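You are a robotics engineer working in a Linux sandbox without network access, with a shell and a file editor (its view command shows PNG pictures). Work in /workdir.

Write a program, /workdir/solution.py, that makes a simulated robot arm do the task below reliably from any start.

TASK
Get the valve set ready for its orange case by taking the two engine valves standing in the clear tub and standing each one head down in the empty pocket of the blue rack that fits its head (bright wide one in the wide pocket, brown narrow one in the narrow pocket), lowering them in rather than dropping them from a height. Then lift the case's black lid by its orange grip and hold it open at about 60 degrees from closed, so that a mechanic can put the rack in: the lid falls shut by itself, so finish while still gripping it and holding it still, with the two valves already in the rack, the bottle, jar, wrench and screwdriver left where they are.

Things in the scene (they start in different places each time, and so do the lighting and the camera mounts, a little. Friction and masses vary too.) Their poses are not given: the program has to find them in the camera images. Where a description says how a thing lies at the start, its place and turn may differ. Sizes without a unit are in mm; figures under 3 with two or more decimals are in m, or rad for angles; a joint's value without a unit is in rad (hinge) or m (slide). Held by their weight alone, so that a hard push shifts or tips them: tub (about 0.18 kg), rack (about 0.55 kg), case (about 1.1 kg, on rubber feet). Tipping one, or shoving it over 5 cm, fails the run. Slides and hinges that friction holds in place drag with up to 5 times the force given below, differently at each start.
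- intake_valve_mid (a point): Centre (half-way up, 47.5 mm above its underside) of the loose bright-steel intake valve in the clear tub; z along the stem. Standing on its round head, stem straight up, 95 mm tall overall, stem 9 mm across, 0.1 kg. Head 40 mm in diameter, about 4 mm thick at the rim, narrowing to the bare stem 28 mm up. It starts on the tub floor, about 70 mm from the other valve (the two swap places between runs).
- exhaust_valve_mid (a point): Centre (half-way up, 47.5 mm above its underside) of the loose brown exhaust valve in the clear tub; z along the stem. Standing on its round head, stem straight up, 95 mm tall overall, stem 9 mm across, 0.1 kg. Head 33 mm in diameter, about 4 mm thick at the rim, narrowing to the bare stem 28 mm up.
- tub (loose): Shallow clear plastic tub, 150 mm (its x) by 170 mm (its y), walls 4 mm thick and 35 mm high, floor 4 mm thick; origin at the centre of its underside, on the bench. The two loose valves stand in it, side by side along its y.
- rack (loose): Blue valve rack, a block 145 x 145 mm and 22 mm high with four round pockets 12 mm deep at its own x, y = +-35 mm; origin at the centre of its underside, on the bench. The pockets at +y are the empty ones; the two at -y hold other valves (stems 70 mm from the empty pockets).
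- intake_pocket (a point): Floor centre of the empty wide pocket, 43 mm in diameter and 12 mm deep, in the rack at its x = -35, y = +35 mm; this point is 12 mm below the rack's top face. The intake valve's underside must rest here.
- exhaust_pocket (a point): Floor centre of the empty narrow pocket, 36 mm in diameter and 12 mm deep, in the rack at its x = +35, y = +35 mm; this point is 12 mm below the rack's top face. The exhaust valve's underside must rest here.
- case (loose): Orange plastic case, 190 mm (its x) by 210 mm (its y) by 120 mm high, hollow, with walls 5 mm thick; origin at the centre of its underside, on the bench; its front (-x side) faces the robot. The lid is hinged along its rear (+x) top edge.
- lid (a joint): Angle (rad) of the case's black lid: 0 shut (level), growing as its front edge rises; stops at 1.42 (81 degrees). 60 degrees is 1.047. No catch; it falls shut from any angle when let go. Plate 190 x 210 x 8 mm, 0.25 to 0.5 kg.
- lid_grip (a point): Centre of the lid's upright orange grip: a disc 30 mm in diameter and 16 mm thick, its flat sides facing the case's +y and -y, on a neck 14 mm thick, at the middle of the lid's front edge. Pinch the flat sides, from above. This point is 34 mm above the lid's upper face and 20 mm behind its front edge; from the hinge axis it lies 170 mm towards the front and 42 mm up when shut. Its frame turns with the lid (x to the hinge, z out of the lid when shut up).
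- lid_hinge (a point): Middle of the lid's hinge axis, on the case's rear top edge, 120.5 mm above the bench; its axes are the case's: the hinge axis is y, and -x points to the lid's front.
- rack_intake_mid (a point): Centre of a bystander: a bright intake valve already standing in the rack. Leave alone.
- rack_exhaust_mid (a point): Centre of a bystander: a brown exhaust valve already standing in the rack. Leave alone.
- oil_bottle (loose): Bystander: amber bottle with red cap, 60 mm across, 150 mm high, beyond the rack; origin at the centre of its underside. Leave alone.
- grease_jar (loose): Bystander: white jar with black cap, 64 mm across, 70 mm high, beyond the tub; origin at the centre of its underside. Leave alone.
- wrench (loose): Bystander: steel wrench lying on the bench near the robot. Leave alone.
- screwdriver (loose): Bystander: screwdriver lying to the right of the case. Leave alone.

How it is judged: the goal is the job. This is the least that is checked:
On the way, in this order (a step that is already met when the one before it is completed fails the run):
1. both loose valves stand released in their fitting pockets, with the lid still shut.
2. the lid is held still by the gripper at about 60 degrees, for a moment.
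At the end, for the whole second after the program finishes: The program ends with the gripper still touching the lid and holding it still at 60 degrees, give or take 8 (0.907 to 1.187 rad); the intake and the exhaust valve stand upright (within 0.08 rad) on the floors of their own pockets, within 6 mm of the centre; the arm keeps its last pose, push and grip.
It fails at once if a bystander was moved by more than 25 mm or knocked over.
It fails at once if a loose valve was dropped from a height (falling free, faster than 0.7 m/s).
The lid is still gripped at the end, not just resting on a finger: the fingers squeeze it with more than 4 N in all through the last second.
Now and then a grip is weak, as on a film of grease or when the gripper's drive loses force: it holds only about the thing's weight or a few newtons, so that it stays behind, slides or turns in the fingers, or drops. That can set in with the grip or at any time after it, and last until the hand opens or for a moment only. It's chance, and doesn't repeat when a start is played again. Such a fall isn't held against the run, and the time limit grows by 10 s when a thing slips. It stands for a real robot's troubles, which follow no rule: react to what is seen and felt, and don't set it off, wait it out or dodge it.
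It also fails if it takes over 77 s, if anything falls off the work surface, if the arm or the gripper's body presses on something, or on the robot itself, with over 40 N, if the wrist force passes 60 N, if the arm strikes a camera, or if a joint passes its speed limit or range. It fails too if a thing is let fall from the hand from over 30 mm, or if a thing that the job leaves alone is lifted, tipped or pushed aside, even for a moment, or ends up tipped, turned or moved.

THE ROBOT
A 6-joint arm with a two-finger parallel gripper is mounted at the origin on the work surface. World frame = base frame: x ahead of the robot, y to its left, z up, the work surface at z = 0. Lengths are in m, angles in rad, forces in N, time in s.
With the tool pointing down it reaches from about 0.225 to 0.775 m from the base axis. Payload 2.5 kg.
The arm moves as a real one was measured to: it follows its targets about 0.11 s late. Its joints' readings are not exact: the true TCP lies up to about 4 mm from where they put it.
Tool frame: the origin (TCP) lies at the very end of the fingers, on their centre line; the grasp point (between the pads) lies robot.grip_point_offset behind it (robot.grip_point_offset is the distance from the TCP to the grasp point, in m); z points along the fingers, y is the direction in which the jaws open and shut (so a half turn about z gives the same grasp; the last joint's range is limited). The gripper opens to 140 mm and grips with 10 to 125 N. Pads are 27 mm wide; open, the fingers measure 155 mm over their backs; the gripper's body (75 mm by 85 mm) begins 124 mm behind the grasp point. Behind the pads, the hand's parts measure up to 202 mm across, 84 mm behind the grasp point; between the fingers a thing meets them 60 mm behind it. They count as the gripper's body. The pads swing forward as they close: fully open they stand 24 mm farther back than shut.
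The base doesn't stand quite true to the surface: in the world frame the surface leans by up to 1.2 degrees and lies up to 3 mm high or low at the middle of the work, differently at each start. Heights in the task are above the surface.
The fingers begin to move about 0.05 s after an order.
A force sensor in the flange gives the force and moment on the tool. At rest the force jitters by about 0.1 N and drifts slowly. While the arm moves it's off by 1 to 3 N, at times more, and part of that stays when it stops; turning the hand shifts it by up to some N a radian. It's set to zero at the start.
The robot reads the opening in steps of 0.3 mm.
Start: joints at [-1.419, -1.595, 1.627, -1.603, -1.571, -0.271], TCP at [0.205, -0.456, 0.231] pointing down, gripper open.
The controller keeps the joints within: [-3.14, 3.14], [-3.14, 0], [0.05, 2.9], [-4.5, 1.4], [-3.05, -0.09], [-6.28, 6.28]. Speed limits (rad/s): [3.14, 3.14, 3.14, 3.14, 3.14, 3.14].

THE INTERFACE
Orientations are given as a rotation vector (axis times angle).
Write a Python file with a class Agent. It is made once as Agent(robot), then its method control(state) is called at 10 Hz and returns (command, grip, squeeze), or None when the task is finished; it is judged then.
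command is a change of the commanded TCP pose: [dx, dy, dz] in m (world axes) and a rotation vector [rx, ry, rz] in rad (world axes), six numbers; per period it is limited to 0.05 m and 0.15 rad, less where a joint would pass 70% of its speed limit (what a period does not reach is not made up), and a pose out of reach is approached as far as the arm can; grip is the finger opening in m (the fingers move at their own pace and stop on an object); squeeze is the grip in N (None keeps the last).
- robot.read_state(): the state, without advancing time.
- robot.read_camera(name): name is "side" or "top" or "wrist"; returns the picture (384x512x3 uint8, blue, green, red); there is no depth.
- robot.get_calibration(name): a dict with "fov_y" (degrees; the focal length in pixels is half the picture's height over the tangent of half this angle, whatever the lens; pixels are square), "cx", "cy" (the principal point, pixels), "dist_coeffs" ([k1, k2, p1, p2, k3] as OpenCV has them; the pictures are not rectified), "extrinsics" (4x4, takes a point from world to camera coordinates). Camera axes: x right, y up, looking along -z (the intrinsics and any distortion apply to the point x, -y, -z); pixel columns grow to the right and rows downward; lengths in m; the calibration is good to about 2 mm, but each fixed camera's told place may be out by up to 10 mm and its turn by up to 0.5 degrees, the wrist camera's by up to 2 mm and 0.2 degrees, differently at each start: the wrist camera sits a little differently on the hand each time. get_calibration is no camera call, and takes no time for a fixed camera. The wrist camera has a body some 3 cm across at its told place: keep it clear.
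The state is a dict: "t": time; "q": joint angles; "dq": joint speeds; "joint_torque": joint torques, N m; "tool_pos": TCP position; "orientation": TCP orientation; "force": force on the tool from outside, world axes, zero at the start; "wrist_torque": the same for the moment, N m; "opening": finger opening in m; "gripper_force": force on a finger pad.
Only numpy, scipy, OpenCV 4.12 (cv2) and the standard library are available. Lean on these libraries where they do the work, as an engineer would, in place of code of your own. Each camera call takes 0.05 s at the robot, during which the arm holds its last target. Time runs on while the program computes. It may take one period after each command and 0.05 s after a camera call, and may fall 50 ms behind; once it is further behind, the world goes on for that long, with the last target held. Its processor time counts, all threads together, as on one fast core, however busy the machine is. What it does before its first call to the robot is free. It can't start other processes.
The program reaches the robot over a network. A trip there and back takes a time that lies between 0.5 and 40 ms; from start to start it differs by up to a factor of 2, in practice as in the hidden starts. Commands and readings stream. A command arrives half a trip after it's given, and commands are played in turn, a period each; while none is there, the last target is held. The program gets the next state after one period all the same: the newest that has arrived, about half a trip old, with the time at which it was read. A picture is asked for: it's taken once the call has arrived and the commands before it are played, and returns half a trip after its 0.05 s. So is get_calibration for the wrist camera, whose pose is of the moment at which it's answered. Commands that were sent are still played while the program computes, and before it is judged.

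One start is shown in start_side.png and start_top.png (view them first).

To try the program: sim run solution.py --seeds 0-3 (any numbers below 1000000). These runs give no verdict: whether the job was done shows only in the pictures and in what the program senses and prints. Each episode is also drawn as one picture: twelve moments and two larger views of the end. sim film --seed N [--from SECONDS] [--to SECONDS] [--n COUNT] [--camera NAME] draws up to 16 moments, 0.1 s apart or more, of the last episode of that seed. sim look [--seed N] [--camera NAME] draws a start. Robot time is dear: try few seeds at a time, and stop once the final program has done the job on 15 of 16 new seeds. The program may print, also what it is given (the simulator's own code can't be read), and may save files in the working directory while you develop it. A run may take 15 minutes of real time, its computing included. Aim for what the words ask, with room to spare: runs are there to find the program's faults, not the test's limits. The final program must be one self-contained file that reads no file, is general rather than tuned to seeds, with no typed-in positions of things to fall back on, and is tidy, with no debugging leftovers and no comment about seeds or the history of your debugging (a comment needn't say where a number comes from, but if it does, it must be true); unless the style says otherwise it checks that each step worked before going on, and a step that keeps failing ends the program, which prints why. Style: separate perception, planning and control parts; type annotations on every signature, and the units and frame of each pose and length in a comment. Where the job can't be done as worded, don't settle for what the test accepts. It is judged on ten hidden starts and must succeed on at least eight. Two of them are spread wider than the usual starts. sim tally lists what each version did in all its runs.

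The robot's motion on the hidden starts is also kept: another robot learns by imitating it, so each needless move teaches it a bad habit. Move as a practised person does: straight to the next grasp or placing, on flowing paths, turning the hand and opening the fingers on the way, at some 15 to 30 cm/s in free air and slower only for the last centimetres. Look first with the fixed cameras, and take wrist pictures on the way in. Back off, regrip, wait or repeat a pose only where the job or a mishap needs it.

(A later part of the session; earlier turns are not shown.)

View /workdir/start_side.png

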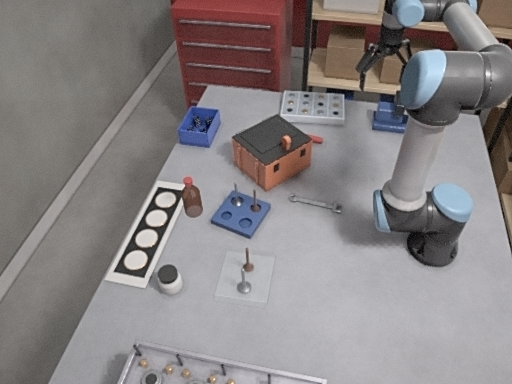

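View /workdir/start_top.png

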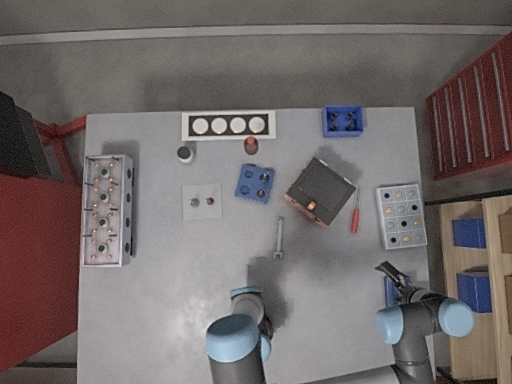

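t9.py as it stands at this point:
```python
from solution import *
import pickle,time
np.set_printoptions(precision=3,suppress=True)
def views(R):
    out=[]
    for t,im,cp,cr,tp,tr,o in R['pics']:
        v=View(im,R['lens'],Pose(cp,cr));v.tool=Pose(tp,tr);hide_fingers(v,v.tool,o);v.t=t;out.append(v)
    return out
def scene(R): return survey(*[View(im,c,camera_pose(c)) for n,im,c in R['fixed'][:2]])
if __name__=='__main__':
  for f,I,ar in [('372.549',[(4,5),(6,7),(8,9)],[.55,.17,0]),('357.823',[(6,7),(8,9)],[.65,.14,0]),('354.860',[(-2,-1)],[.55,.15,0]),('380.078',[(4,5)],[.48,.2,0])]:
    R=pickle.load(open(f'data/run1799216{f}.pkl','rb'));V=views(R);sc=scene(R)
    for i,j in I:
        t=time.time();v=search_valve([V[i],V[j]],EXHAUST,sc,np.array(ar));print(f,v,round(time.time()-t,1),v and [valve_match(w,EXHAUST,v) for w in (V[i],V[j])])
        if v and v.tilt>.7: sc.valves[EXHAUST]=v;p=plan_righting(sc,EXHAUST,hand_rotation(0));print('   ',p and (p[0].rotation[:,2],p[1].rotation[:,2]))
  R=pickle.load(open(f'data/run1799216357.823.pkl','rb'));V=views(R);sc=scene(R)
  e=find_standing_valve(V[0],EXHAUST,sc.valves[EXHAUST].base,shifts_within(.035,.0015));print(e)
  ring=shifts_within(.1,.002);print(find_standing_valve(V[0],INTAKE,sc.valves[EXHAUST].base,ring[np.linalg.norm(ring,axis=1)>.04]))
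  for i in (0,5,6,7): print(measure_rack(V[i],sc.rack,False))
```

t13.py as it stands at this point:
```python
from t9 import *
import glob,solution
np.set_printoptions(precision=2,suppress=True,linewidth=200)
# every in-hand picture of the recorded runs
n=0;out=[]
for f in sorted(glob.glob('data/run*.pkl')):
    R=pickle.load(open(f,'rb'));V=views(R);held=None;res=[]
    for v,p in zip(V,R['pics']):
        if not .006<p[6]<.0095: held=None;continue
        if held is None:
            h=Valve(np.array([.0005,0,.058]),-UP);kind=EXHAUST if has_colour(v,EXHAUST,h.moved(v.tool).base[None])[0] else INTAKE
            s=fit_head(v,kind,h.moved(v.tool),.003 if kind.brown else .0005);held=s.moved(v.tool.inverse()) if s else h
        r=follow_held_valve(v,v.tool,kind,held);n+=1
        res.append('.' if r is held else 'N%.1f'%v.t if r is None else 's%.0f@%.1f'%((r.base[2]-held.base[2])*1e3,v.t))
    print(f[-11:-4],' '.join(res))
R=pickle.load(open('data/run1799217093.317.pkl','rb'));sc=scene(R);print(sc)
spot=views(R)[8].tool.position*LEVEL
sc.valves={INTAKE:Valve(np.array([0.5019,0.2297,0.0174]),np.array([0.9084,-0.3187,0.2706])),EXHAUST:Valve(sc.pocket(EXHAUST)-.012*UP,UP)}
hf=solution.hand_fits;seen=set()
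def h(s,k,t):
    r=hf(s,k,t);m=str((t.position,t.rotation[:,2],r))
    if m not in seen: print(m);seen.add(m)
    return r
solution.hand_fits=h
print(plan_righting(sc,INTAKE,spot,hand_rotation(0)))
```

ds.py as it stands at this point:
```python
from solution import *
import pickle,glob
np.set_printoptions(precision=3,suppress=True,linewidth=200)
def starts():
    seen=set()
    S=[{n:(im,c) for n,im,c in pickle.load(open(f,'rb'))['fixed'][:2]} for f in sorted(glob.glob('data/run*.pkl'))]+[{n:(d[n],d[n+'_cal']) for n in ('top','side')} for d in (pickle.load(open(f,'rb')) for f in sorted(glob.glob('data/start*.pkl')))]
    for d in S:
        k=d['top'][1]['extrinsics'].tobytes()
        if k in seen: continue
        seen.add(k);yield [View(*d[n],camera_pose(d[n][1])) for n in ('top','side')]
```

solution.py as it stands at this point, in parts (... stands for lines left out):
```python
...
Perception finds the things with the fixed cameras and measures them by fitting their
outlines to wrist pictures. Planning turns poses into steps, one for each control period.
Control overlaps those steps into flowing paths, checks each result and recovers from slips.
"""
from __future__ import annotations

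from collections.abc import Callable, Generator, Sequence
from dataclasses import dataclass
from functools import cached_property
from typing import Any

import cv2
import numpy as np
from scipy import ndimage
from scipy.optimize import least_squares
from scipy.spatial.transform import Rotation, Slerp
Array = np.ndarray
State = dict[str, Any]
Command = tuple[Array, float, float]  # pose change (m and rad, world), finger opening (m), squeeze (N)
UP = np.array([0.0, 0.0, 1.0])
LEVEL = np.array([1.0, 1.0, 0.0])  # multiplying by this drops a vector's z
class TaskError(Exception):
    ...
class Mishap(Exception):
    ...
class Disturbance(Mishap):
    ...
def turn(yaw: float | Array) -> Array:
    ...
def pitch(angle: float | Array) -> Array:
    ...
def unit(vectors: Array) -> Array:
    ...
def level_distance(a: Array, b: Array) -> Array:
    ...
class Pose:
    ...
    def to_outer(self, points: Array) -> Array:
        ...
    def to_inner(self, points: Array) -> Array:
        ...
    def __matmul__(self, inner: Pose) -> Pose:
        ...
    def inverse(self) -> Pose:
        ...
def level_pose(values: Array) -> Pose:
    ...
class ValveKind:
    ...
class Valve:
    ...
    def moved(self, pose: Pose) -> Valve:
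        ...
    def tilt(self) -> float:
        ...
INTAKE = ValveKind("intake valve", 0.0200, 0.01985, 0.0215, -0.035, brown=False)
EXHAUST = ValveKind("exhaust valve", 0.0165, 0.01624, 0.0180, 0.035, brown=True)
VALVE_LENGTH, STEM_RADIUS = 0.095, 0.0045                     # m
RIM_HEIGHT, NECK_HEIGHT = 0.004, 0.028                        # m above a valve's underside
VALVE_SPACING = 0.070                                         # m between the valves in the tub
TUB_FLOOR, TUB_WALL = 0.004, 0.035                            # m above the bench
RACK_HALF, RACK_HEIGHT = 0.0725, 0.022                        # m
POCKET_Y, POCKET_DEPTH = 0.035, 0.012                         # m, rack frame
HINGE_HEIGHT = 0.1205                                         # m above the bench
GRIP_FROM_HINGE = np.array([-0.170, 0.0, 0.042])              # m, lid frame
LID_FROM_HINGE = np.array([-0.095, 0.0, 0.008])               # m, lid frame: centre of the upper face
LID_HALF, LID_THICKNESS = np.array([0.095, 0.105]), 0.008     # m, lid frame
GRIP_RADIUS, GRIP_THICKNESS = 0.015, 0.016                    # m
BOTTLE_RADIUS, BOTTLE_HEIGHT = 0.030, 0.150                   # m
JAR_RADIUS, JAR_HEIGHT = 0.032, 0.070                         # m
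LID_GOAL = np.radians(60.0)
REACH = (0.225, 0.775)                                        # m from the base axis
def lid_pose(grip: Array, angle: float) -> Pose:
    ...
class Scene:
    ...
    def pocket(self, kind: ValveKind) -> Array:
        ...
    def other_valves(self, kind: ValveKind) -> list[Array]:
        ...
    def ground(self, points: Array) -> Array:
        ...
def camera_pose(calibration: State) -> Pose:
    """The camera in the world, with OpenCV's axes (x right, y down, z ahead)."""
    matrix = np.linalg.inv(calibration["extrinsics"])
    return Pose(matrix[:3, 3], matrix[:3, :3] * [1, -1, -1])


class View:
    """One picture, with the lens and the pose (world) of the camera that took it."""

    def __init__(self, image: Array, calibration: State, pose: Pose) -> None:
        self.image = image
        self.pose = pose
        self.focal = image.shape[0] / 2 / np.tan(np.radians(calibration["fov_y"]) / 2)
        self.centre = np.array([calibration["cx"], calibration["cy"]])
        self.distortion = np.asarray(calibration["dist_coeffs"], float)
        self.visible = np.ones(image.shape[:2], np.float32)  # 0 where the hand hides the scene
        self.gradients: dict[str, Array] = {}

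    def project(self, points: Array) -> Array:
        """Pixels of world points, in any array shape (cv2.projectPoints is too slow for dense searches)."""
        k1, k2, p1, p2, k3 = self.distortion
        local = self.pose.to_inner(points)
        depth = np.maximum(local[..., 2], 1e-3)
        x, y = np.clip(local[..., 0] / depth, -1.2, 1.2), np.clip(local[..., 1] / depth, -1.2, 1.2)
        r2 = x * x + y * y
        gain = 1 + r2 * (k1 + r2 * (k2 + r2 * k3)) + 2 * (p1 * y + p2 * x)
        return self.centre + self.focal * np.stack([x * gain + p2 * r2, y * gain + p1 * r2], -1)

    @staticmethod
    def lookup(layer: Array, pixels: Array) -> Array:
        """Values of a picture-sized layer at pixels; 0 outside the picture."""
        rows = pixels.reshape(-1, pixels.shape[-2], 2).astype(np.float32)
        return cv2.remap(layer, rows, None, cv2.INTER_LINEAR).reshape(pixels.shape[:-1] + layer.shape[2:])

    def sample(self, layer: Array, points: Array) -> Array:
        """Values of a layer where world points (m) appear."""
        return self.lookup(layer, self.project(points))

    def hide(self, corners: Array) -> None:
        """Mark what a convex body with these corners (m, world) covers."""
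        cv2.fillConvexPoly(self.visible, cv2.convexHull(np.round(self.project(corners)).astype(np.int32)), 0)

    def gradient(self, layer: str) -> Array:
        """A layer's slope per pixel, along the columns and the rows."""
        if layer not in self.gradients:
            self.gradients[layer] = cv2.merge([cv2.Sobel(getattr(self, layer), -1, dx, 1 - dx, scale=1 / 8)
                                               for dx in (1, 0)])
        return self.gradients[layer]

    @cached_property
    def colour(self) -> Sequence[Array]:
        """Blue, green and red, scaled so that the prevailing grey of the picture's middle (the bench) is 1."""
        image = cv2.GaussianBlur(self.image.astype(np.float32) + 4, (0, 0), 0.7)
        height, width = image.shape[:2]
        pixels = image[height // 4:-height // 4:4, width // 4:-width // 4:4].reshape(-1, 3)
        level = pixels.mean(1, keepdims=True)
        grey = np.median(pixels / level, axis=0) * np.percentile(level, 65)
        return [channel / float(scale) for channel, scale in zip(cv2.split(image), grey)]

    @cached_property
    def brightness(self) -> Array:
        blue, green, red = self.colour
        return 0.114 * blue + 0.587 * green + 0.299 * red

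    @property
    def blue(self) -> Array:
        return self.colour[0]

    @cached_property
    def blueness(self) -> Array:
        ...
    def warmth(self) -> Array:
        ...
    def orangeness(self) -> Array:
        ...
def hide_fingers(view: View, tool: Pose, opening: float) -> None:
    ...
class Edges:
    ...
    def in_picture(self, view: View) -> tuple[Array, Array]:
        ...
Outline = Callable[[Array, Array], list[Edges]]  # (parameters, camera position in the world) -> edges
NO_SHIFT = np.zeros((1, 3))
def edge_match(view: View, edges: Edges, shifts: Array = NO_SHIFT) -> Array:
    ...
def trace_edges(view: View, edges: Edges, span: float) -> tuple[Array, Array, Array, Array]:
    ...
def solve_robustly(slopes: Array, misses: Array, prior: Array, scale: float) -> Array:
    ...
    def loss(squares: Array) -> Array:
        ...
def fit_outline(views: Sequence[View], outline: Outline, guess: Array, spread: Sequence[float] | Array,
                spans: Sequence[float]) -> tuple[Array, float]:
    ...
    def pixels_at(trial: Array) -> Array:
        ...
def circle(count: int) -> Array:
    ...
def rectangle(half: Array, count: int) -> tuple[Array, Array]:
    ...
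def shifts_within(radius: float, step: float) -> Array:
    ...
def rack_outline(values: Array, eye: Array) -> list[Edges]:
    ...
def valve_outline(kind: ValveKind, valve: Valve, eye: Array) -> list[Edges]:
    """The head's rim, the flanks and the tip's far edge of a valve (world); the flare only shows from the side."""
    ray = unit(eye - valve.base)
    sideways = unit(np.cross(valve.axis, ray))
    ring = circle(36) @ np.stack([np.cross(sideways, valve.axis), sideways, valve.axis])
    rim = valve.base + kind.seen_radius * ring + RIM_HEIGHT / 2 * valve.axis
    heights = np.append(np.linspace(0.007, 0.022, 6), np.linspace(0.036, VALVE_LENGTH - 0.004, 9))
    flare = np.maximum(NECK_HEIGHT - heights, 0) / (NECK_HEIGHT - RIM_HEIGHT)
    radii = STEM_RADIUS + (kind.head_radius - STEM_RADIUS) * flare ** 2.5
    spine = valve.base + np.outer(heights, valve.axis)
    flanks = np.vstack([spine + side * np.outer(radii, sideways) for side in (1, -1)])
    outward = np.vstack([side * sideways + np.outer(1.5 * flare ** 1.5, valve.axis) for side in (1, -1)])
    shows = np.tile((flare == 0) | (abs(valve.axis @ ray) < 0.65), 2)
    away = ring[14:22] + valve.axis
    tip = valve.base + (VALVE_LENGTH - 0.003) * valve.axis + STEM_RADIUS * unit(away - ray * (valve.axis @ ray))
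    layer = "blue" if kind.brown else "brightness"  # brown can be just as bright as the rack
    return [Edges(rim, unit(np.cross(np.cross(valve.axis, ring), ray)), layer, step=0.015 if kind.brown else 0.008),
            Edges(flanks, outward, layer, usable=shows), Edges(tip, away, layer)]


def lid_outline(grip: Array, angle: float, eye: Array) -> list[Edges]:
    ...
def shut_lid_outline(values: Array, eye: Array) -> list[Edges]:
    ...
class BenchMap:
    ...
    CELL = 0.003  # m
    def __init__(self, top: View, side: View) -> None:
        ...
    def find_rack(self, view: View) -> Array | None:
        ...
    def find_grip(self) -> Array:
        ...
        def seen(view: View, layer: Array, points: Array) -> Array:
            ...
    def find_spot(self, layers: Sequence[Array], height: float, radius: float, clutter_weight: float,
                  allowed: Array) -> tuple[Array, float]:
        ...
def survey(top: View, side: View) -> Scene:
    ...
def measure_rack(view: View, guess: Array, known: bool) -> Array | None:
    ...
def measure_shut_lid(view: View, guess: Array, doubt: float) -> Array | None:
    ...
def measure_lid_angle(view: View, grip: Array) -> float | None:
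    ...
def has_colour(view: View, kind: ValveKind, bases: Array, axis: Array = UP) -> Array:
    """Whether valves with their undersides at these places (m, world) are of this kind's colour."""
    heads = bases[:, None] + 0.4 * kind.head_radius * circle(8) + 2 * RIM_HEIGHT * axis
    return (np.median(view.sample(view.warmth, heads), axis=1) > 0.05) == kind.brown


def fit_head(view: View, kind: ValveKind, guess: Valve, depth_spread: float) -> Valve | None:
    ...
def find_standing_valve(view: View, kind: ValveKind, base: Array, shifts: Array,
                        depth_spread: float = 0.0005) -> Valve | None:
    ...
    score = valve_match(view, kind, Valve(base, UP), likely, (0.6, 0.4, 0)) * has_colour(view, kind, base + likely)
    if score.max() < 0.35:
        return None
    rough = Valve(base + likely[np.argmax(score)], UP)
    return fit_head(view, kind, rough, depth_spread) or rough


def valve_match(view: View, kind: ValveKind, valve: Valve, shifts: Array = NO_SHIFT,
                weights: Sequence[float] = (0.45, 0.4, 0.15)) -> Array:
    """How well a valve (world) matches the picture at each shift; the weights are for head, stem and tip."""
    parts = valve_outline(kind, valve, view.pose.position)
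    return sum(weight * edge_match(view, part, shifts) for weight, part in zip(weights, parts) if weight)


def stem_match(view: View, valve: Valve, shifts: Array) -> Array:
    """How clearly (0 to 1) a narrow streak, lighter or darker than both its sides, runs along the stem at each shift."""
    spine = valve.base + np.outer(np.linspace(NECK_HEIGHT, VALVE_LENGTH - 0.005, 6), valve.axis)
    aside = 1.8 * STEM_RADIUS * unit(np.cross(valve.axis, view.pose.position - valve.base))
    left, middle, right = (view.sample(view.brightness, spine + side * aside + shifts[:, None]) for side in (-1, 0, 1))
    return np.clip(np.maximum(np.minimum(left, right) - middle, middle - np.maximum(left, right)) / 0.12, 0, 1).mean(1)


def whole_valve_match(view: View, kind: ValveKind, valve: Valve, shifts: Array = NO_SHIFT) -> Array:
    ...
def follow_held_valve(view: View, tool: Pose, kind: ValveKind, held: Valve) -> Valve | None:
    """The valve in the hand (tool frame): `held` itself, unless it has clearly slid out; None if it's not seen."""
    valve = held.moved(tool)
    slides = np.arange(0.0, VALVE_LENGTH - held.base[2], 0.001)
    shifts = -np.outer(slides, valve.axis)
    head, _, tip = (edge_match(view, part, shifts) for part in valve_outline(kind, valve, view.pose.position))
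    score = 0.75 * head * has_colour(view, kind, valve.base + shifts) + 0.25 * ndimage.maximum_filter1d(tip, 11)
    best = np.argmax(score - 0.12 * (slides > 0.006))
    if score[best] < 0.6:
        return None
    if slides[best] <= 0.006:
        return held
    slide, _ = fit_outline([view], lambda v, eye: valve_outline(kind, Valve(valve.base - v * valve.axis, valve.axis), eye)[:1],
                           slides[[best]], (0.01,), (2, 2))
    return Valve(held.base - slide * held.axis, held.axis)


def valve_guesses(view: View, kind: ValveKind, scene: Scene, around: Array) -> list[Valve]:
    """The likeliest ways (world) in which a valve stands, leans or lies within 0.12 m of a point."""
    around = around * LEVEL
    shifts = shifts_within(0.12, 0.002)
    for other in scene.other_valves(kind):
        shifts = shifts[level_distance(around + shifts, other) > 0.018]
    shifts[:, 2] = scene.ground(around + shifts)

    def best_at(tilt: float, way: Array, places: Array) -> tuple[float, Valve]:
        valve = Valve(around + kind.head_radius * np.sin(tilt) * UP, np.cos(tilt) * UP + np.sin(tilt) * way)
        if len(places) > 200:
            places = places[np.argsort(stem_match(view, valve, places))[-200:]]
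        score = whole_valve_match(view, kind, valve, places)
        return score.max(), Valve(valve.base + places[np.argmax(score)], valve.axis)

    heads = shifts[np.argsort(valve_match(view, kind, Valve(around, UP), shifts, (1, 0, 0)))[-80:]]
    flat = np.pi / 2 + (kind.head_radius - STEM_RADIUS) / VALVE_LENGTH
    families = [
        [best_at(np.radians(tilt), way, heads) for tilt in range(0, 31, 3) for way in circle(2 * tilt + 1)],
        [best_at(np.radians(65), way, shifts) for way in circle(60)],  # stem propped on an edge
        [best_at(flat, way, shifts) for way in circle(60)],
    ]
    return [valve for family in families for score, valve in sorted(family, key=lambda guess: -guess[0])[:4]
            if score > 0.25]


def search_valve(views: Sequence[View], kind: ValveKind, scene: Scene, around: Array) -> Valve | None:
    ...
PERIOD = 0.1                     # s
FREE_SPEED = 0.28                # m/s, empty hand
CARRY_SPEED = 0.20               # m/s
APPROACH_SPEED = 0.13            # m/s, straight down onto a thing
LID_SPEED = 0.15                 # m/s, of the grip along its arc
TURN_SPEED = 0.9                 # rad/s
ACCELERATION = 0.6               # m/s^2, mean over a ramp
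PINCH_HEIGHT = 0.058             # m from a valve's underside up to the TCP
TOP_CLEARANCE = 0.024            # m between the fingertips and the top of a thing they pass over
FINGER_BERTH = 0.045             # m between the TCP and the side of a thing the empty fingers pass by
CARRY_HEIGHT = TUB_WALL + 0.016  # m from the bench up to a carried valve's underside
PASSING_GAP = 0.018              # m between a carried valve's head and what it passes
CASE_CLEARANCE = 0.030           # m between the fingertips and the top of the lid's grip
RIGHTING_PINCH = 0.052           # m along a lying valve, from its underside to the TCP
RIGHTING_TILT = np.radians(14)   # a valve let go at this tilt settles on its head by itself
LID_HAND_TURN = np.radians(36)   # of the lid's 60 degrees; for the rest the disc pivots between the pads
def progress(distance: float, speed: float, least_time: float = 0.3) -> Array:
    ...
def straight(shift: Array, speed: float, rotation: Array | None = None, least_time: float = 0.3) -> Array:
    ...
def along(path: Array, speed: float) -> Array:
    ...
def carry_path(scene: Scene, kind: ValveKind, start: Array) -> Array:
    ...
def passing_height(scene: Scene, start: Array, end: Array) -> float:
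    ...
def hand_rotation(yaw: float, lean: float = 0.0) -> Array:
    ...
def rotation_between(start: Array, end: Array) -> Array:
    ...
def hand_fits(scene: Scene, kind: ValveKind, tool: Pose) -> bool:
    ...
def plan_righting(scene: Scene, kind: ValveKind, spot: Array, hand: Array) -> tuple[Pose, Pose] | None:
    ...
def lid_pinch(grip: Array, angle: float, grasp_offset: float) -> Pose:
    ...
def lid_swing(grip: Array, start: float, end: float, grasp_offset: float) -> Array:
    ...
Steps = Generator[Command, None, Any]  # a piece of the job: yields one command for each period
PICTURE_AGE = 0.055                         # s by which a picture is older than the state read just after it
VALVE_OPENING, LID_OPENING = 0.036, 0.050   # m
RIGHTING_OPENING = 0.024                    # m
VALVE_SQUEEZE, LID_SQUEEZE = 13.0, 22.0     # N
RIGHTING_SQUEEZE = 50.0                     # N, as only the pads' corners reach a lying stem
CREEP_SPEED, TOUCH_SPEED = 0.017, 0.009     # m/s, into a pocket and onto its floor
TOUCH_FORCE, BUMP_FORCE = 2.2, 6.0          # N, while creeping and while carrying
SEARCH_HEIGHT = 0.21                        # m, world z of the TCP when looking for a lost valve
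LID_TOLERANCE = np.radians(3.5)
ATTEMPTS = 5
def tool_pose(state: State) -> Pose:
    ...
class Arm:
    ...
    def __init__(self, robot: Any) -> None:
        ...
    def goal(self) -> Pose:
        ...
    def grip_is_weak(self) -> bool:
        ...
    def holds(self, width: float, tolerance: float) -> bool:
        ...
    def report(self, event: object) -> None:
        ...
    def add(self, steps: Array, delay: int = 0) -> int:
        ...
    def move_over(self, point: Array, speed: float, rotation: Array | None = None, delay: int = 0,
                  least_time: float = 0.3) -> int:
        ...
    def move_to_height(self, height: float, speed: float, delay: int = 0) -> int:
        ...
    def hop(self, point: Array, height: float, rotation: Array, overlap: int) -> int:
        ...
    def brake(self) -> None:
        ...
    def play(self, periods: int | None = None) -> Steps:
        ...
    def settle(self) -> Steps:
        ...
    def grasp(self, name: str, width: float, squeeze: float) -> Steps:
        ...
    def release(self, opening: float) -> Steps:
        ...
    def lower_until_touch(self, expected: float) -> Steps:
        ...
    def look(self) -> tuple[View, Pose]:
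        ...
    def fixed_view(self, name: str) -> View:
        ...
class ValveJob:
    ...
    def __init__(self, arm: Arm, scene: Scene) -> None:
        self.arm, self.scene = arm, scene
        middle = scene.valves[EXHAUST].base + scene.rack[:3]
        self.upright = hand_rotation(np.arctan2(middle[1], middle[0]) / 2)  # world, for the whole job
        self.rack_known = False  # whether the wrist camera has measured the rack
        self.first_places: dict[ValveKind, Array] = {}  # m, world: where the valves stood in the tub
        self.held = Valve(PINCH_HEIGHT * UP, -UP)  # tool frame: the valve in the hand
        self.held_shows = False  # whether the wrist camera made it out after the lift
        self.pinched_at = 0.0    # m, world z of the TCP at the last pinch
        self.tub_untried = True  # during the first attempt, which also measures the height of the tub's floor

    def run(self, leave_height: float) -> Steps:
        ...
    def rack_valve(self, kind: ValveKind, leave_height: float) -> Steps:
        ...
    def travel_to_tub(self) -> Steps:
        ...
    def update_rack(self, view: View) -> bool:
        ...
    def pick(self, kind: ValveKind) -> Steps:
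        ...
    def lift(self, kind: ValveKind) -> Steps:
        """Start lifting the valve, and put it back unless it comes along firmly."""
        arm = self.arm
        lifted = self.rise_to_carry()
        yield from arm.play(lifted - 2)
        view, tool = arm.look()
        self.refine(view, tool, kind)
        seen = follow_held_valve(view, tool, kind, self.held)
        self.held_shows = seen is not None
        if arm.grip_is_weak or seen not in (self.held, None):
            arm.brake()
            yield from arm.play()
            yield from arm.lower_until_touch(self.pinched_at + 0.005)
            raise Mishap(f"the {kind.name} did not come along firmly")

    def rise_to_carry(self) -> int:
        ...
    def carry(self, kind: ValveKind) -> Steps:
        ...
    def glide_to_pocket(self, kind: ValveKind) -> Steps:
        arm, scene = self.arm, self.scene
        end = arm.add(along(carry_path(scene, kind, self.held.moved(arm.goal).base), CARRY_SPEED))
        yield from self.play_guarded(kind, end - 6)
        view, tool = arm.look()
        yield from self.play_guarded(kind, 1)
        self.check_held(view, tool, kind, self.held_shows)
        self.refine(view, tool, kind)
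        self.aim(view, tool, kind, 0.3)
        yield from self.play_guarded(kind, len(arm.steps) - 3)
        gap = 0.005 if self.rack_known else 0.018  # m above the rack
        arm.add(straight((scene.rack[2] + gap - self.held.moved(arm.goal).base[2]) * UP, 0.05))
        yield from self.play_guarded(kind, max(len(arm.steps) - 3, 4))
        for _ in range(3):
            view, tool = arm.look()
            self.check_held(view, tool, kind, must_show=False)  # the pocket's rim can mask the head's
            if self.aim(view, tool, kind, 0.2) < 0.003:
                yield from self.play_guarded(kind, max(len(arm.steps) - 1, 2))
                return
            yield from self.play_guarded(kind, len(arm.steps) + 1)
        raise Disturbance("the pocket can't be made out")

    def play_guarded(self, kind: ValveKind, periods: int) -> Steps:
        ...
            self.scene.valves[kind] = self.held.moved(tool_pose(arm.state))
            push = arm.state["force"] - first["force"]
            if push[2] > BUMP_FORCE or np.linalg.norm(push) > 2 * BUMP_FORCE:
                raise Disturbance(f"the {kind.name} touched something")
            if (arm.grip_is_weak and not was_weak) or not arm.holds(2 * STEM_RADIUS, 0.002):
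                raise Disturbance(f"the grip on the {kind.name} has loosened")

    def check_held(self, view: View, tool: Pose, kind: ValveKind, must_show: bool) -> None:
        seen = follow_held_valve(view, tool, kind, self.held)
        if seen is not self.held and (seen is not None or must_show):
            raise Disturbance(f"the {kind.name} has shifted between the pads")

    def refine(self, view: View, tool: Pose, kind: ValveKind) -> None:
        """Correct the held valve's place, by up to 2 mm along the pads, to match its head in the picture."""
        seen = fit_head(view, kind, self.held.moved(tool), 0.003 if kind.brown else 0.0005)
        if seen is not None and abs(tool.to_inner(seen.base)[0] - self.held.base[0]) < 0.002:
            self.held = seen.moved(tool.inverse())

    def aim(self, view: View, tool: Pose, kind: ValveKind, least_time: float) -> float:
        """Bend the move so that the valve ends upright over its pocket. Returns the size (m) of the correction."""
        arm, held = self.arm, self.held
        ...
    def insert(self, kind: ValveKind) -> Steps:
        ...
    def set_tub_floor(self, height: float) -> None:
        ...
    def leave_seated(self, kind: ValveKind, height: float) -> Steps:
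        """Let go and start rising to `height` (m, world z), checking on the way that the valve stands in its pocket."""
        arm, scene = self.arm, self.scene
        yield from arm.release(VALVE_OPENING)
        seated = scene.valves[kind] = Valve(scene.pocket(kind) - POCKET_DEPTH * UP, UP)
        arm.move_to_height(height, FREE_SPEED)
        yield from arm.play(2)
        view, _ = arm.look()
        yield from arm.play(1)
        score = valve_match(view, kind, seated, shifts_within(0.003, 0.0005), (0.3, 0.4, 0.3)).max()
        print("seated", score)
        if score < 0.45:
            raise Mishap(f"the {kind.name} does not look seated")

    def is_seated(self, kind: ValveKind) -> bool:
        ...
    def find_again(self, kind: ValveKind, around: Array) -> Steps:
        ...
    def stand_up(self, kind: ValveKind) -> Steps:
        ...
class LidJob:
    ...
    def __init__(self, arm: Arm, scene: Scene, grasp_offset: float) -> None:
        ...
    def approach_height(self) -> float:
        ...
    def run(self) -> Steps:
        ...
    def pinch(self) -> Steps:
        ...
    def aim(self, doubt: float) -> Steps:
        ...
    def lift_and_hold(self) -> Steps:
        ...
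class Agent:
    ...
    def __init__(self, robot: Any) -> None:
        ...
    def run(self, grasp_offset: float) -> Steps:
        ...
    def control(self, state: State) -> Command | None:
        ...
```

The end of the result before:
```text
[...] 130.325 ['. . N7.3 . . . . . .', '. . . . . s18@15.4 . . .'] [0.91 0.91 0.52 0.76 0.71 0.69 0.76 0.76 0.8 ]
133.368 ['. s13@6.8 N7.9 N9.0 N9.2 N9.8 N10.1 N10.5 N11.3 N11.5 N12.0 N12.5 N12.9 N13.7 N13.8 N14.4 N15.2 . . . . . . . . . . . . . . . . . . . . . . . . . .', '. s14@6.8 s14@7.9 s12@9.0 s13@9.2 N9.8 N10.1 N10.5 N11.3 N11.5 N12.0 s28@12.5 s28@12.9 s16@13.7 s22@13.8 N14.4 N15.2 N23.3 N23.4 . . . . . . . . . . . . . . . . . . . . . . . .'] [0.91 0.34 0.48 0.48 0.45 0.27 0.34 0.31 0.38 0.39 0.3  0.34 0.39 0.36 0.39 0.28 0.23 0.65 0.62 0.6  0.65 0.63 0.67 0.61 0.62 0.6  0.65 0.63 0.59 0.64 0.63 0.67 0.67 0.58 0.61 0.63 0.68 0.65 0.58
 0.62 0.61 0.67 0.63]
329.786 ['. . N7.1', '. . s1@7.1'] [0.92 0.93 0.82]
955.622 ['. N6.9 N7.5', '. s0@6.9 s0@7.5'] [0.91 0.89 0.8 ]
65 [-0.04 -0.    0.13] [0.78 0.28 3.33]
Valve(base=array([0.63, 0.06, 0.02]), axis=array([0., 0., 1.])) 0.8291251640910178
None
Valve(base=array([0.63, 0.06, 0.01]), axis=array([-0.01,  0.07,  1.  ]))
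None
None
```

```bash
cd /workdir && python3 - <<'E'
s=open('solution.py').read()
def rep(a,b,n=1):
    global s
    assert s.count(a)==n,(a,s.count(a)); s=s.replace(a,b)
rep('''    @property
    def blue(self) -> Array:
        return self.colour[0]

''','')
rep('''    layer = "blue" if kind.brown else "brightness"  # brown can be just as bright as the rack
    return [Edges(rim, unit(np.cross(np.cross(valve.axis, ring), ray)), layer, step=0.015 if kind.brown else 0.008),
            Edges(flanks, outward, layer, usable=shows), Edges(tip, away, layer)]
''','''    return [Edges(rim, unit(np.cross(np.cross(valve.axis, ring), ray)), step=0.015 if kind.brown else 0.008),
            Edges(flanks, outward, usable=shows), Edges(tip, away)]
''')
rep('''    parts = valve_outline(kind, valve, view.pose.position)
    return sum(weight * edge_match(view, part, shifts) for weight, part in zip(weights, parts) if weight)
''','''    parts = valve_outline(kind, valve, view.pose.position)
    return sum(weight * part_match(view, kind, part, shifts) for weight, part in zip(weights, parts) if weight)
''')
rep('''def valve_match(view''','''def part_match(view: View, kind: ValveKind, part: Edges, shifts: Array) -> Array:
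    """edge_match for a part of a valve; brown can be just as bright as the rack, so its colour counts too."""
    match = edge_match(view, part, shifts)
    if kind.brown:
        match = np.maximum(match, edge_match(view, replace(part, layer="warmth", sign=-1, step=STEP), shifts))
    return match


def valve_match(view''')
rep("(edge_match(view, part, shifts) for part in valve_outline(kind, valve, view.pose.position))","(part_match(view, kind, part, shifts) for part in valve_outline(kind, valve, view.pose.position))")
rep("import dataclass","import dataclass, replace")
rep('''    slide, _ = fit_outline([view], lambda v, eye: valve_outline(kind, Valve(valve.base - v * valve.axis, valve.axis), eye)[:1],
                           slides[[best]], (0.01,), (2, 2))
    return Valve(held.base - slide * held.axis, held.axis)
''','''
    def head_outline(slide: Array, eye: Array) -> list[Edges]:
        return valve_outline(kind, Valve(valve.base - slide * valve.axis, valve.axis), eye)[:1]

    slide, _ = fit_outline([view], head_outline, slides[[best]], (0.01,), (2, 2))
    return held if slide[0] < 0.003 else Valve(held.base - slide * held.axis, held.axis)
''')
open('solution.py','w').write(s)
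E
sed -i 's/^D=\[\];SC/import sys;N.STEP=float(sys.argv[1]);D=[];SC/' t20.py; for s in 0.015 0.03; do python3 t20.py $s | cut -c1-330; done
```

```text
626.929 ['. . N7.4', '. . .'] [0.93 0.94 0.92]
732.053 ['. . N7.4', '. . .'] [0.92 0.91 0.92]
260.067 ['. . N7.6', '. . .'] [0.91 0.91 0.92]
691.654 ['. . N7.6', '. . N7.6'] [0.92 0.92 0.37]
848.046 ['. . N7.4 N7.7 N8.7 N9.2 N9.4 N10.0 N10.5 N10.6 N11.2 N11.7 N11.8 N12.4 N12.9 N42.0 N42.1 N42.9', '. . N7.4 N7.7 N8.7 N9.2 N9.4 N10.0 N10.5 N10.6 N11.2 N11.7 N11.8 N12.4 N12.9 . . .'] [0.92 0.92 0.23 0.15 0.14 0.11 0.14 0.08 0.11 0.08 0.06 0.11 0.11 0.08 0.06 0.91 0.92 0.91]
130.325 ['. . N7.3 . . . . . .', '. . N7.3 . . . . . .'] [0.91 0.91 0.33 0.92 0.92 0.92 0.92 0.92 0.92]
133.368 ['. s13@6.8 N7.9 N9.0 N9.2 N9.8 N10.1 N10.5 N11.3 N11.5 N12.0 N12.5 N12.9 N13.7 N13.8 N14.4 N15.2 . . . . . . . . . . . . . . . . . . . . . . . . . .', '. s13@6.8 s15@7.9 s15@9.0 s13@9.2 N9.8 N10.1 N10.5 s14@11.3 s18@11.5 s28@12.0 s26@12.5 N12.9 s22@13.7 s21@13.8 s31@14.4 N15.2 . . . . . . . . . . . . . . . . . . . . . .
 0.91 0.91 0.91 0.91]
329.786 ['. . N7.1', '. . .'] [0.93 0.93 0.91]
955.622 ['. N6.9 N7.5', '. N6.9 N7.5'] [0.91 0.84 0.81]
65 [0. 0. 0.] [0. 0. 0.]
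Valve(base=array([0.63, 0.06, 0.02]), axis=array([0., 0., 1.])) 0.8650885892073064
None
Valve(base=array([0.63, 0.06, 0.02]), axis=array([ 0.01, -0.01,  1.  ]))
None
None
626.929 ['. . N7.4', '. . .'] [0.93 0.94 0.75]
732.053 ['. . N7.4', '. . .'] [0.92 0.91 0.75]
260.067 ['. . N7.6', '. . .'] [0.91 0.91 0.76]
691.654 ['. . N7.6', '. . N7.6'] [0.92 0.92 0.37]
848.046 ['. . N7.4 N7.7 N8.7 N9.2 N9.4 N10.0 N10.5 N10.6 N11.2 N11.7 N11.8 N12.4 N12.9 N42.0 N42.1 N42.9', '. . N7.4 N7.7 N8.7 N9.2 N9.4 N10.0 N10.5 N10.6 N11.2 N11.7 N11.8 N12.4 N12.9 . . .'] [0.92 0.92 0.23 0.15 0.14 0.11 0.14 0.08 0.11 0.08 0.06 0.11 0.11 0.08 0.06 0.75 0.74 0.85]
130.325 ['. . N7.3 . . . . . .', '. . N7.3 . . . . . .'] [0.91 0.91 0.33 0.8  0.8  0.88 0.88 0.87 0.88]
133.368 ['. s13@6.8 N7.9 N9.0 N9.2 N9.8 N10.1 N10.5 N11.3 N11.5 N12.0 N12.5 N12.9 N13.7 N13.8 N14.4 N15.2 . . . . . . . . . . . . . . . . . . . . . . . . . .', '. s13@6.8 s18@7.9 N9.0 N9.2 N9.8 N10.1 N10.5 N11.3 N11.5 N12.0 s26@12.5 N12.9 N13.7 N13.8 N14.4 N15.2 . . . . . . . . . . . . . . . . . . . . . . . . . .'] [0.91 0.31 0.
 0.78 0.79 0.79 0.78]
329.786 ['. . N7.1', '. . .'] [0.93 0.93 0.72]
955.622 ['. N6.9 N7.5', '. N6.9 N7.5'] [0.91 0.84 0.73]
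65 [0. 0. 0.] [0. 0. 0.]
Valve(base=array([0.63, 0.06, 0.02]), axis=array([0., 0., 1.])) 0.7047344039451342
Valve(base=array([0.61, 0.18, 0.  ]), axis=array([ 0.12, -0.2 ,  0.97]))
Valve(base=array([0.63, 0.06, 0.02]), axis=array([ 0.01, -0.02,  1.  ]))
None
None
```

```bash
cd /workdir && cat > t21.py <<'E'
from t9 import *
import solution;solution.STEP=.015
R=pickle.load(open('data/run1799217955.622.pkl','rb'));V=views(R);sc=scene(R);sc.rack=measure_rack(V[4],sc.rack,False)
h=Valve(np.array([.0005,0,.058]),-UP);h=fit_head(V[2],EXHAUST,h.moved(V[2].tool),.003).moved(V[2].tool.inverse())
for v in V[2:5]:
    b=h.moved(v.tool).base;p=b+.4*.0165*circle(8)+.008*UP
    print(v.sample(v.warmth,p),v.sample(v.visible,p))
t=Valve(np.array([.6245,.0597,.021]),UP)
t=find_standing_valve(V[5],EXHAUST,t.base,shifts_within(.012,.001));ims=[]
for v in V[6:]:
    p=t.base+.4*.0165*circle(8)+.008*UP;sh=shifts_within(.003,.001)
    print(v.sample(v.warmth,p),whole_valve_match(v,EXHAUST,t,sh).max(),[valve_match(v,EXHAUST,t,sh,w).max().round(2) for w in np.eye(3)])
E
python3 t21.py
```

```text
[0.084 0.07  0.057 0.033 0.06  0.061 0.077 0.074] [1.   1.   0.75 0.   1.   0.   1.   1.  ]
[0.073 0.07  0.052 0.002 0.005 0.029 0.032 0.026] [1.   1.   0.75 0.   1.   0.   1.   1.  ]
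[ 0.075  0.076  0.044 -0.002 -0.003  0.022  0.028  0.045] [1.   1.   0.75 0.   1.   0.   1.   1.  ]
[0.032 0.039 0.014 0.013 0.056 0.085 0.033 0.002] 0.22653354692519204 [np.float64(0.88), np.float64(0.77), np.float64(0.98)]
[0.047 0.064 0.107 0.123 0.125 0.071 0.064 0.066] 0.8248360528084868 [np.float64(0.85), np.float64(0.81), np.float64(1.0)]
[0.067 0.081 0.101 0.1   0.066 0.082 0.019 0.006] 0.6096781881777872 [np.float64(0.88), np.float64(0.69), np.float64(1.0)]
[0.086 0.124 0.146 0.15  0.135 0.08  0.089 0.025] 0.8858285181690511 [np.float64(0.71), np.float64(0.98), np.float64(1.0)]
[ 0.037  0.024 -0.005  0.075  0.117  0.109  0.065  0.029] 0.48756375023660464 [np.float64(0.8), np.float64(0.96), np.float64(0.64)]
[0.029 0.045 0.056 0.097 0.128 0.123 0.052 0.   ] 0.8117730957012115 [np.float64(0.82), np.float64(0.88), np.float64(1.0)]
[0.047 0.062 0.089 0.119 0.145 0.135 0.055 0.003] 0.732192682104255 [np.float64(0.82), np.float64(0.96), np.float64(0.0)]
[0. 0. 0. 0. 0. 0. 0. 0.] 0.0 [np.float64(0.0), np.float64(0.0), np.float64(0.0)]
[ 0.024  0.059  0.038  0.001 -0.01  -0.016 -0.013 -0.008] 0.03470112894382083 [np.float64(0.83), np.float64(0.0), np.float64(0.0)]
[ 0.052  0.066  0.08   0.084  0.067  0.023 -0.002  0.006] 0.6127706489463755 [np.float64(0.85), np.float64(0.79), np.float64(1.0)]
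```

```bash
cd /workdir && cat > t21.py <<'E'
from t9 import *
import glob
B,S=[],[]
for f in sorted(glob.glob('data/run*.pkl')):
    R=pickle.load(open(f,'rb'));V=views(R);held=None
    for v,p in zip(V,R['pics']):
        if not .006<p[6]<.0095: held=None;continue
        if held is None:
            h=Valve(np.array([.0005,0,.058]),-UP);kind=EXHAUST if has_colour(v,EXHAUST,h.moved(v.tool).base[None])[0] else INTAKE
            s=fit_head(v,kind,h.moved(v.tool),.003 if kind.brown else .0005);held=s.moved(v.tool.inverse()) if s else h
        b=held.moved(v.tool)
        if edge_match(v,valve_outline(kind,b,v.pose.position)[0])[0]<.6: continue
        w=v.sample(v.warmth,b.base+.4*kind.head_radius*circle(8)+.008*UP)
        (B if kind.brown else S).append([np.median(w),np.percentile(w,75),w.mean()])
print(len(B),np.sort(B,0)[:12]);print(len(S),np.sort(S,0)[-8:],np.median(S,0))
E
python3 t21.py
```

```text
172 [[0.014 0.052 0.012]
 [0.031 0.057 0.03 ]
 [0.036 0.058 0.032]
 [0.037 0.066 0.036]
 [0.038 0.069 0.036]
 [0.046 0.075 0.045]
 [0.047 0.076 0.046]
 [0.049 0.077 0.056]
 [0.052 0.077 0.057]
 [0.052 0.08  0.058]
 [0.056 0.08  0.063]
 [0.057 0.08  0.065]]
165 [[0.004 0.009 0.004]
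 [0.004 0.01  0.004]
 [0.004 0.01  0.004]
 [0.004 0.011 0.005]
 [0.005 0.014 0.005]
 [0.005 0.015 0.005]
 [0.006 0.016 0.006]
 [0.008 0.016 0.006]] [-0.009 -0.003 -0.011]
```

```bash
cd /workdir && python3 - <<'E'
s=open('solution.py').read()
def rep(a,b,n=1):
    global s
    assert s.count(a)==n,(a,s.count(a)); s=s.replace(a,b)
rep(', sign=-1, step=STEP)',', sign=-1)')
rep("(np.median(view.sample(view.warmth, heads), axis=1) > 0.05)","(np.percentile(view.sample(view.warmth, heads), 75, axis=1) > 0.035)")
rep('''    for other in scene.other_valves(kind):
        shifts = shifts[level_distance(around + shifts, other) > 0.018]
''','''    for centre, radius in [(other, 0.018) for other in scene.other_valves(kind)] + scene.bystanders:
        shifts = shifts[level_distance(around + shifts, centre) > radius]
''')
rep('''        self.held_shows = False  # whether the wrist camera made it out after the lift
''','')
rep('''        self.held_shows = seen is not None
''','')
rep("self.check_held(view, tool, kind, self.held_shows)","self.check_held(view, tool, kind)")
rep("self.check_held(view, tool, kind, must_show=False)  # the pocket's rim can mask the head's","self.check_held(view, tool, kind)")
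rep('''kind: ValveKind, must_show: bool) -> None:
        seen = follow_held_valve(view, tool, kind, self.held)
        if seen is not self.held and (seen is not None or must_show):
''','''kind: ValveKind) -> None:
        """Stop if the valve is seen to have slid; one that can't be made out is left to the sense of touch."""
        if follow_held_valve(view, tool, kind, self.held) not in (self.held, None):
''')
open('solution.py','w').write(s)
E
python3 t20.py 0 | cut -c1-250; python3 t13.py 2>&1 | head -62 | grep -v '^[0-9.]* [. ]*$' | cut -c1-200; python3 t9.py | head -20
```

```text
626.929 ['. . N7.4', '. . .'] [0.93 0.94 0.92]
732.053 ['. . N7.4', '. . .'] [0.92 0.91 0.92]
260.067 ['. . N7.6', '. . .'] [0.91 0.91 0.92]
691.654 ['. . N7.6', '. . s23@7.6'] [0.92 0.92 0.37]
848.046 ['. . N7.4 N7.7 N8.7 N9.2 N9.4 N10.0 N10.5 N10.6 N11.2 N11.7 N11.8 N12.4 N12.9 N42.0 N42.1 N42.9', '. . N7.4 N7.7 N8.7 N9.2 N9.4 N10.0 N10.5 N10.6 N11.2 N11.7 N11.8 N12.4 N12.9 . . .'] [0.92 0.92 0.23 0.15 0.14 0.11 0.14 0.08 0.11 0.08 0.06 0
130.325 ['. . N7.3 . . . . . .', '. . N7.3 . . . . . .'] [0.91 0.91 0.33 0.92 0.92 0.92 0.92 0.92 0.92]
133.368 ['. s13@6.8 N7.9 N9.0 N9.2 N9.8 N10.1 N10.5 N11.3 N11.5 N12.0 N12.5 N12.9 N13.7 N13.8 N14.4 N15.2 . . . . . . . . . . . . . . . . . . . . . . . . . .', '. s13@6.8 s15@7.9 s15@9.0 s13@9.2 N9.8 N10.1 N10.5 s14@11.3 s18@11.5 s28@12.0 s26@12.5 N1
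 0.91 0.91 0.91 0.91]
329.786 ['. . N7.1', '. . .'] [0.93 0.93 0.91]
367.718 ['. . N7.0', '. . .'] [0.92 0.92 0.87]
955.622 ['. N6.9 N7.5', '. . .'] [0.91 0.84 0.81]
66 [0. 0. 0.] [0. 0. 0.]
Valve(base=array([0.63, 0.06, 0.02]), axis=array([0., 0., 1.])) 0.8696325813777974
Valve(base=array([0.63, 0.06, 0.02]), axis=array([ 0.  , -0.01,  1.  ]))
Valve(base=array([0.63, 0.06, 0.02]), axis=array([ 0.01, -0.01,  1.  ]))
None
None
691.654 . . s23@7.6 . . s26@16.8 s27@16.9 s21@17.5 s21@17.8 .
848.046 . . N7.4 N7.7 N8.7 N9.2 N9.4 N10.0 N10.5 N10.6 N11.2 N11.7 N11.8 N12.4 N12.9 . . . .
130.325 . . N7.3 . . . . . . . . . .
133.368 . s13@6.8 s15@7.9 s15@9.0 s13@9.2 N9.8 N10.1 N10.5 s14@11.3 s18@11.5 s28@12.0 s26@12.5 N12.9 s22@13.7 s21@13.8 s31@14.4 N15.2 . . . . . . . . . . . . . . . . . . . . . . . . . .
161.664 . . . . . . s31@23.2 . . .
192.379 . . . . . s38@14.7 . . .
491.976 . . . s26@12.5 . . .
946.317 . . . s21@12.4 . . .
Scene(rack=array([ 0.59,  0.19,  0.02, -0.27]), grip=array([ 0.5 , -0.15,  0.16,  0.37]), valves={ValveKind(name='exhaust valve', head_radius=0.0165, seen_radius=0.01624, pocket_radius=0.018, pocket_x
(array([0.55, 0.21, 0.03]), array([-0.42,  0.15, -0.9 ]), False)
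(array([0.55, 0.21, 0.03]), array([-0.29,  0.1 , -0.95]), False)
(array([0.55, 0.21, 0.03]), array([-0.17,  0.06, -0.98]), False)
None
372.549 Valve(base=array([0.539, 0.163, 0.012]), axis=array([0.999, 0.011, 0.042])) 3.8 [array([0.681]), array([0.72])]
Traceback (most recent call last):
  File "/workdir/t9.py", line 15, in <module>
    if v and v.tilt>.7: sc.valves[EXHAUST]=v;p=plan_righting(sc,EXHAUST,hand_rotation(0));print('   ',p and (p[0].rotation[:,2],p[1].rotation[:,2]))
                                               ~~~~~~~~~~~~~^^^^^^^^^^^^^^^^^^^^^^^^^^^^^
TypeError: plan_righting() missing 1 required positional argument: 'hand'
```

```bash
cd /workdir && python3 - <<'E'
import re,ast
s=open('solution.py').read()
s=re.sub(r'\n *print\("(depth|seated|grip|angle|found|quick)".*','',s)
open('solution.py','w').write(s)
for i,l in enumerate(s.split('\n'),1):
    if len(l)>120: print(i,len(l),l)
t=ast.parse(s)
for n in ast.walk(t):
    if isinstance(n,ast.FunctionDef):
        if n.returns is None or any(a.annotation is None and a.arg!='self' for a in n.args.args): print('annot',n.name)
for w in sorted(set(re.findall(r'[A-Za-z_]\w*',' '.join(x.id if isinstance(x,ast.Name) else x.name if isinstance(x,(ast.FunctionDef,ast.ClassDef)) else x.attr if isinstance(x,ast.Attribute) and isinstance(x.ctx,ast.Store) else x.arg if isinstance(x,ast.arg) else '' for x in ast.walk(t))))):
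    if len(re.findall(r'\b'+w+r'\b',s))<2: print('once',w)
E
grep -n "print(" solution.py; cat fault.py
```

```text
609 121     """How clearly (0 to 1) a narrow streak, lighter or darker than both its sides, runs along the stem at each shift."""
1086 121             depth_spread = 0.015 if kind.brown else 0.001  # only the brown head is distinct enough to tell z by its size
1259 122         if valve is not None and valve_match(view, kind, valve, shifts_within(0.001, 0.001), (0.3, 0.4, 0.3)).max() > 0.7:
1347 121         """Measure the lid, within `doubt` (m) of where it's thought, and steer over its grip. Returns if it was seen."""
once Agent
once __matmul__
once map
once object
once sorted
once staticmethod
883:        print(f"{self.state['t']:.1f} s: {event}")
1401:            print(f"Stopped: {error}")

_rng=np.random.default_rng(int(_tm.time()*1e6)%2**32)
_F={'grasps':0,'n':0,'prev':None}
_plan=FAULTS(_rng); print('faults',_plan)
_c2=Agent.control
def _cf(self,st):
    r=_c2(self,st)
    if r is None: return r
    load=self.arm.load
    if load and not _F['prev']: _F['n']=0;_F['grasps']+=1;_F['cur']=_plan.pop(load,None)
    _F['prev']=load;_F['n']+=1
    if load and _F.get('cur'):
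        t0,n,extra=_F['cur']
        if t0<=_F['n']<t0+n:
            if _F['n']==t0: print('inject',load,round(st['t'],1))
            return r[0],(0.016 if load=='lid' else 0.009)+extra,r[2]
    return r
Agent.control=_cf
```

```bash
cd /workdir && python3 - <<'E'
s=open('solution.py').read()
def rep(a,b,n=1):
    global s
    assert s.count(a)==n,(a,s.count(a)); s=s.replace(a,b)
rep('a narrow streak, lighter or darker than both its sides, runs','a streak, lighter or darker than both its sides, runs')
rep('# only the brown head is distinct enough to tell z by its size','# only the brown head is sharp enough to tell z by size')
rep('''        if valve is not None and valve_match(view, kind, valve, shifts_within(0.001, 0.001), (0.3, 0.4, 0.3)).max() > 0.7:
''','''        if valve is not None and standing_match(view, kind, valve, 0.001) > 0.7:
''')
rep('''        score = valve_match(view, kind, seated, shifts_within(0.003, 0.0005), (0.3, 0.4, 0.3)).max()
        if score < 0.45:
''','''        if standing_match(view, kind, seated, 0.003) < 0.45:
''')
rep('''def stem_match(view''','''def standing_match(view: View, kind: ValveKind, valve: Valve, doubt: float) -> float:
    """The best valve_match within `doubt` (m), weighted towards the stem and tip, which show any lean."""
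    return float(valve_match(view, kind, valve, shifts_within(doubt, 0.0005), (0.3, 0.4, 0.3)).max())


def stem_match(view''')
rep("Measure the lid, within `doubt` (m) of where it's thought, and steer over its grip. Returns if it was seen.","Measure the lid, known to `doubt` (m), and steer over its grip. Returns whether it was seen.")
open('solution.py','w').write(s)
E
cat solution.py rec.py > dev.py; sim run dev.py --seeds 203 2>&1 | tail -12
(cat solution.py rec.py; echo "FAULTS=lambda g:{['exhaust valve','intake valve'][int(g.integers(2))]:(int(g.integers(7,13)),4,0.004)}"; cat fault.py) > dev.py; sim run dev.py --seeds 200,207,211,216 2>&1 | tail -70
```

```text
seed 203: ran (24.67 s, 0.27 s of it while the program computed)
  peaks (forces smoothed over 0.04 s; joint_speed as a share of its limit): {'wrist_N': 12.44, 'joint_speed': 0.39}
  printed:
    data/run1799218209.659.pkl
seed 203 drawn, picture: /workdir/pics/film_106_203.png
1 run
seed 200: ran (13.97 s, 3.05 s of it while the program computed)
  peaks (forces smoothed over 0.04 s; joint_speed as a share of its limit): {'wrist_N': 2.95, 'joint_speed': 0.25}
  printed:
    faults {'exhaust valve': (7, 4, 0.004)}
    inject exhaust valve 5.8
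    5.9 s: the grip on the exhaust valve has loosened
    6.4 s: the exhaust valve slipped out of the fingers
    Stopped: the exhaust valve has fallen over where the hand can't stand it up
    data/run1799218226.784.pkl
seed 207: ran (45.4 s, 3.32 s of it while the program computed)
  peaks (forces smoothed over 0.04 s; joint_speed as a share of its limit): {'wrist_N': 10.08, 'joint_speed': 0.4}
  printed:
    faults {'exhaust valve': (8, 4, 0.004)}
    inject exhaust valve 5.7
    5.8 s: the grip on the exhaust valve has loosened
    6.2 s: the exhaust valve slipped out of the fingers
    9.6 s: standing the exhaust valve up again
    data/run1799218268.088.pkl
seed 211: ran (52.95 s, 11.36 s of it while the program computed)
  peaks (forces smoothed over 0.04 s; joint_speed as a share of its limit): {'wrist_N': 11.43, 'joint_speed': 0.3}
  printed:
    faults {'exhaust valve': (10, 4, 0.004)}
    inject exhaust valve 5.8
    5.9 s: the grip on the exhaust valve has loosened
    6.5 s: the exhaust valve is set down to be gripped anew
    9.9 s: standing the exhaust valve up again
    18.4 s: the fingers missed the exhaust valve
    23.1 s: standing the exhaust valve up again
    31.0 s: the fingers missed the exhaust valve
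    35.5 s: standing the exhaust valve up again
    43.9 s: the exhaust valve slipped out of the fingers
    Stopped: the exhaust valve has fallen over where the hand can't stand it up
    data/run1799218278.554.pkl
seed 216: ran (36.57 s, 2.67 s of it while the program computed)
  peaks (forces smoothed over 0.04 s; joint_speed as a share of its limit): {'wrist_N': 14.89, 'joint_speed': 0.31}
  printed:
    faults {'intake valve': (10, 4, 0.004)}
    inject intake valve 13.8
    13.9 s: the grip on the intake valve has loosened
    15.9 s: the intake valve is set down to be gripped anew
    24.5 s: the intake valve slipped out of the fingers
    data/run1799218269.536.pkl
seed 200 drawn, picture: /workdir/pics/film_110_200.png
seed 207 drawn, picture: /workdir/pics/film_110_207.png
seed 211 drawn, picture: /workdir/pics/film_110_211.png
seed 216 drawn, picture: /workdir/pics/film_110_216.png
4 run
```

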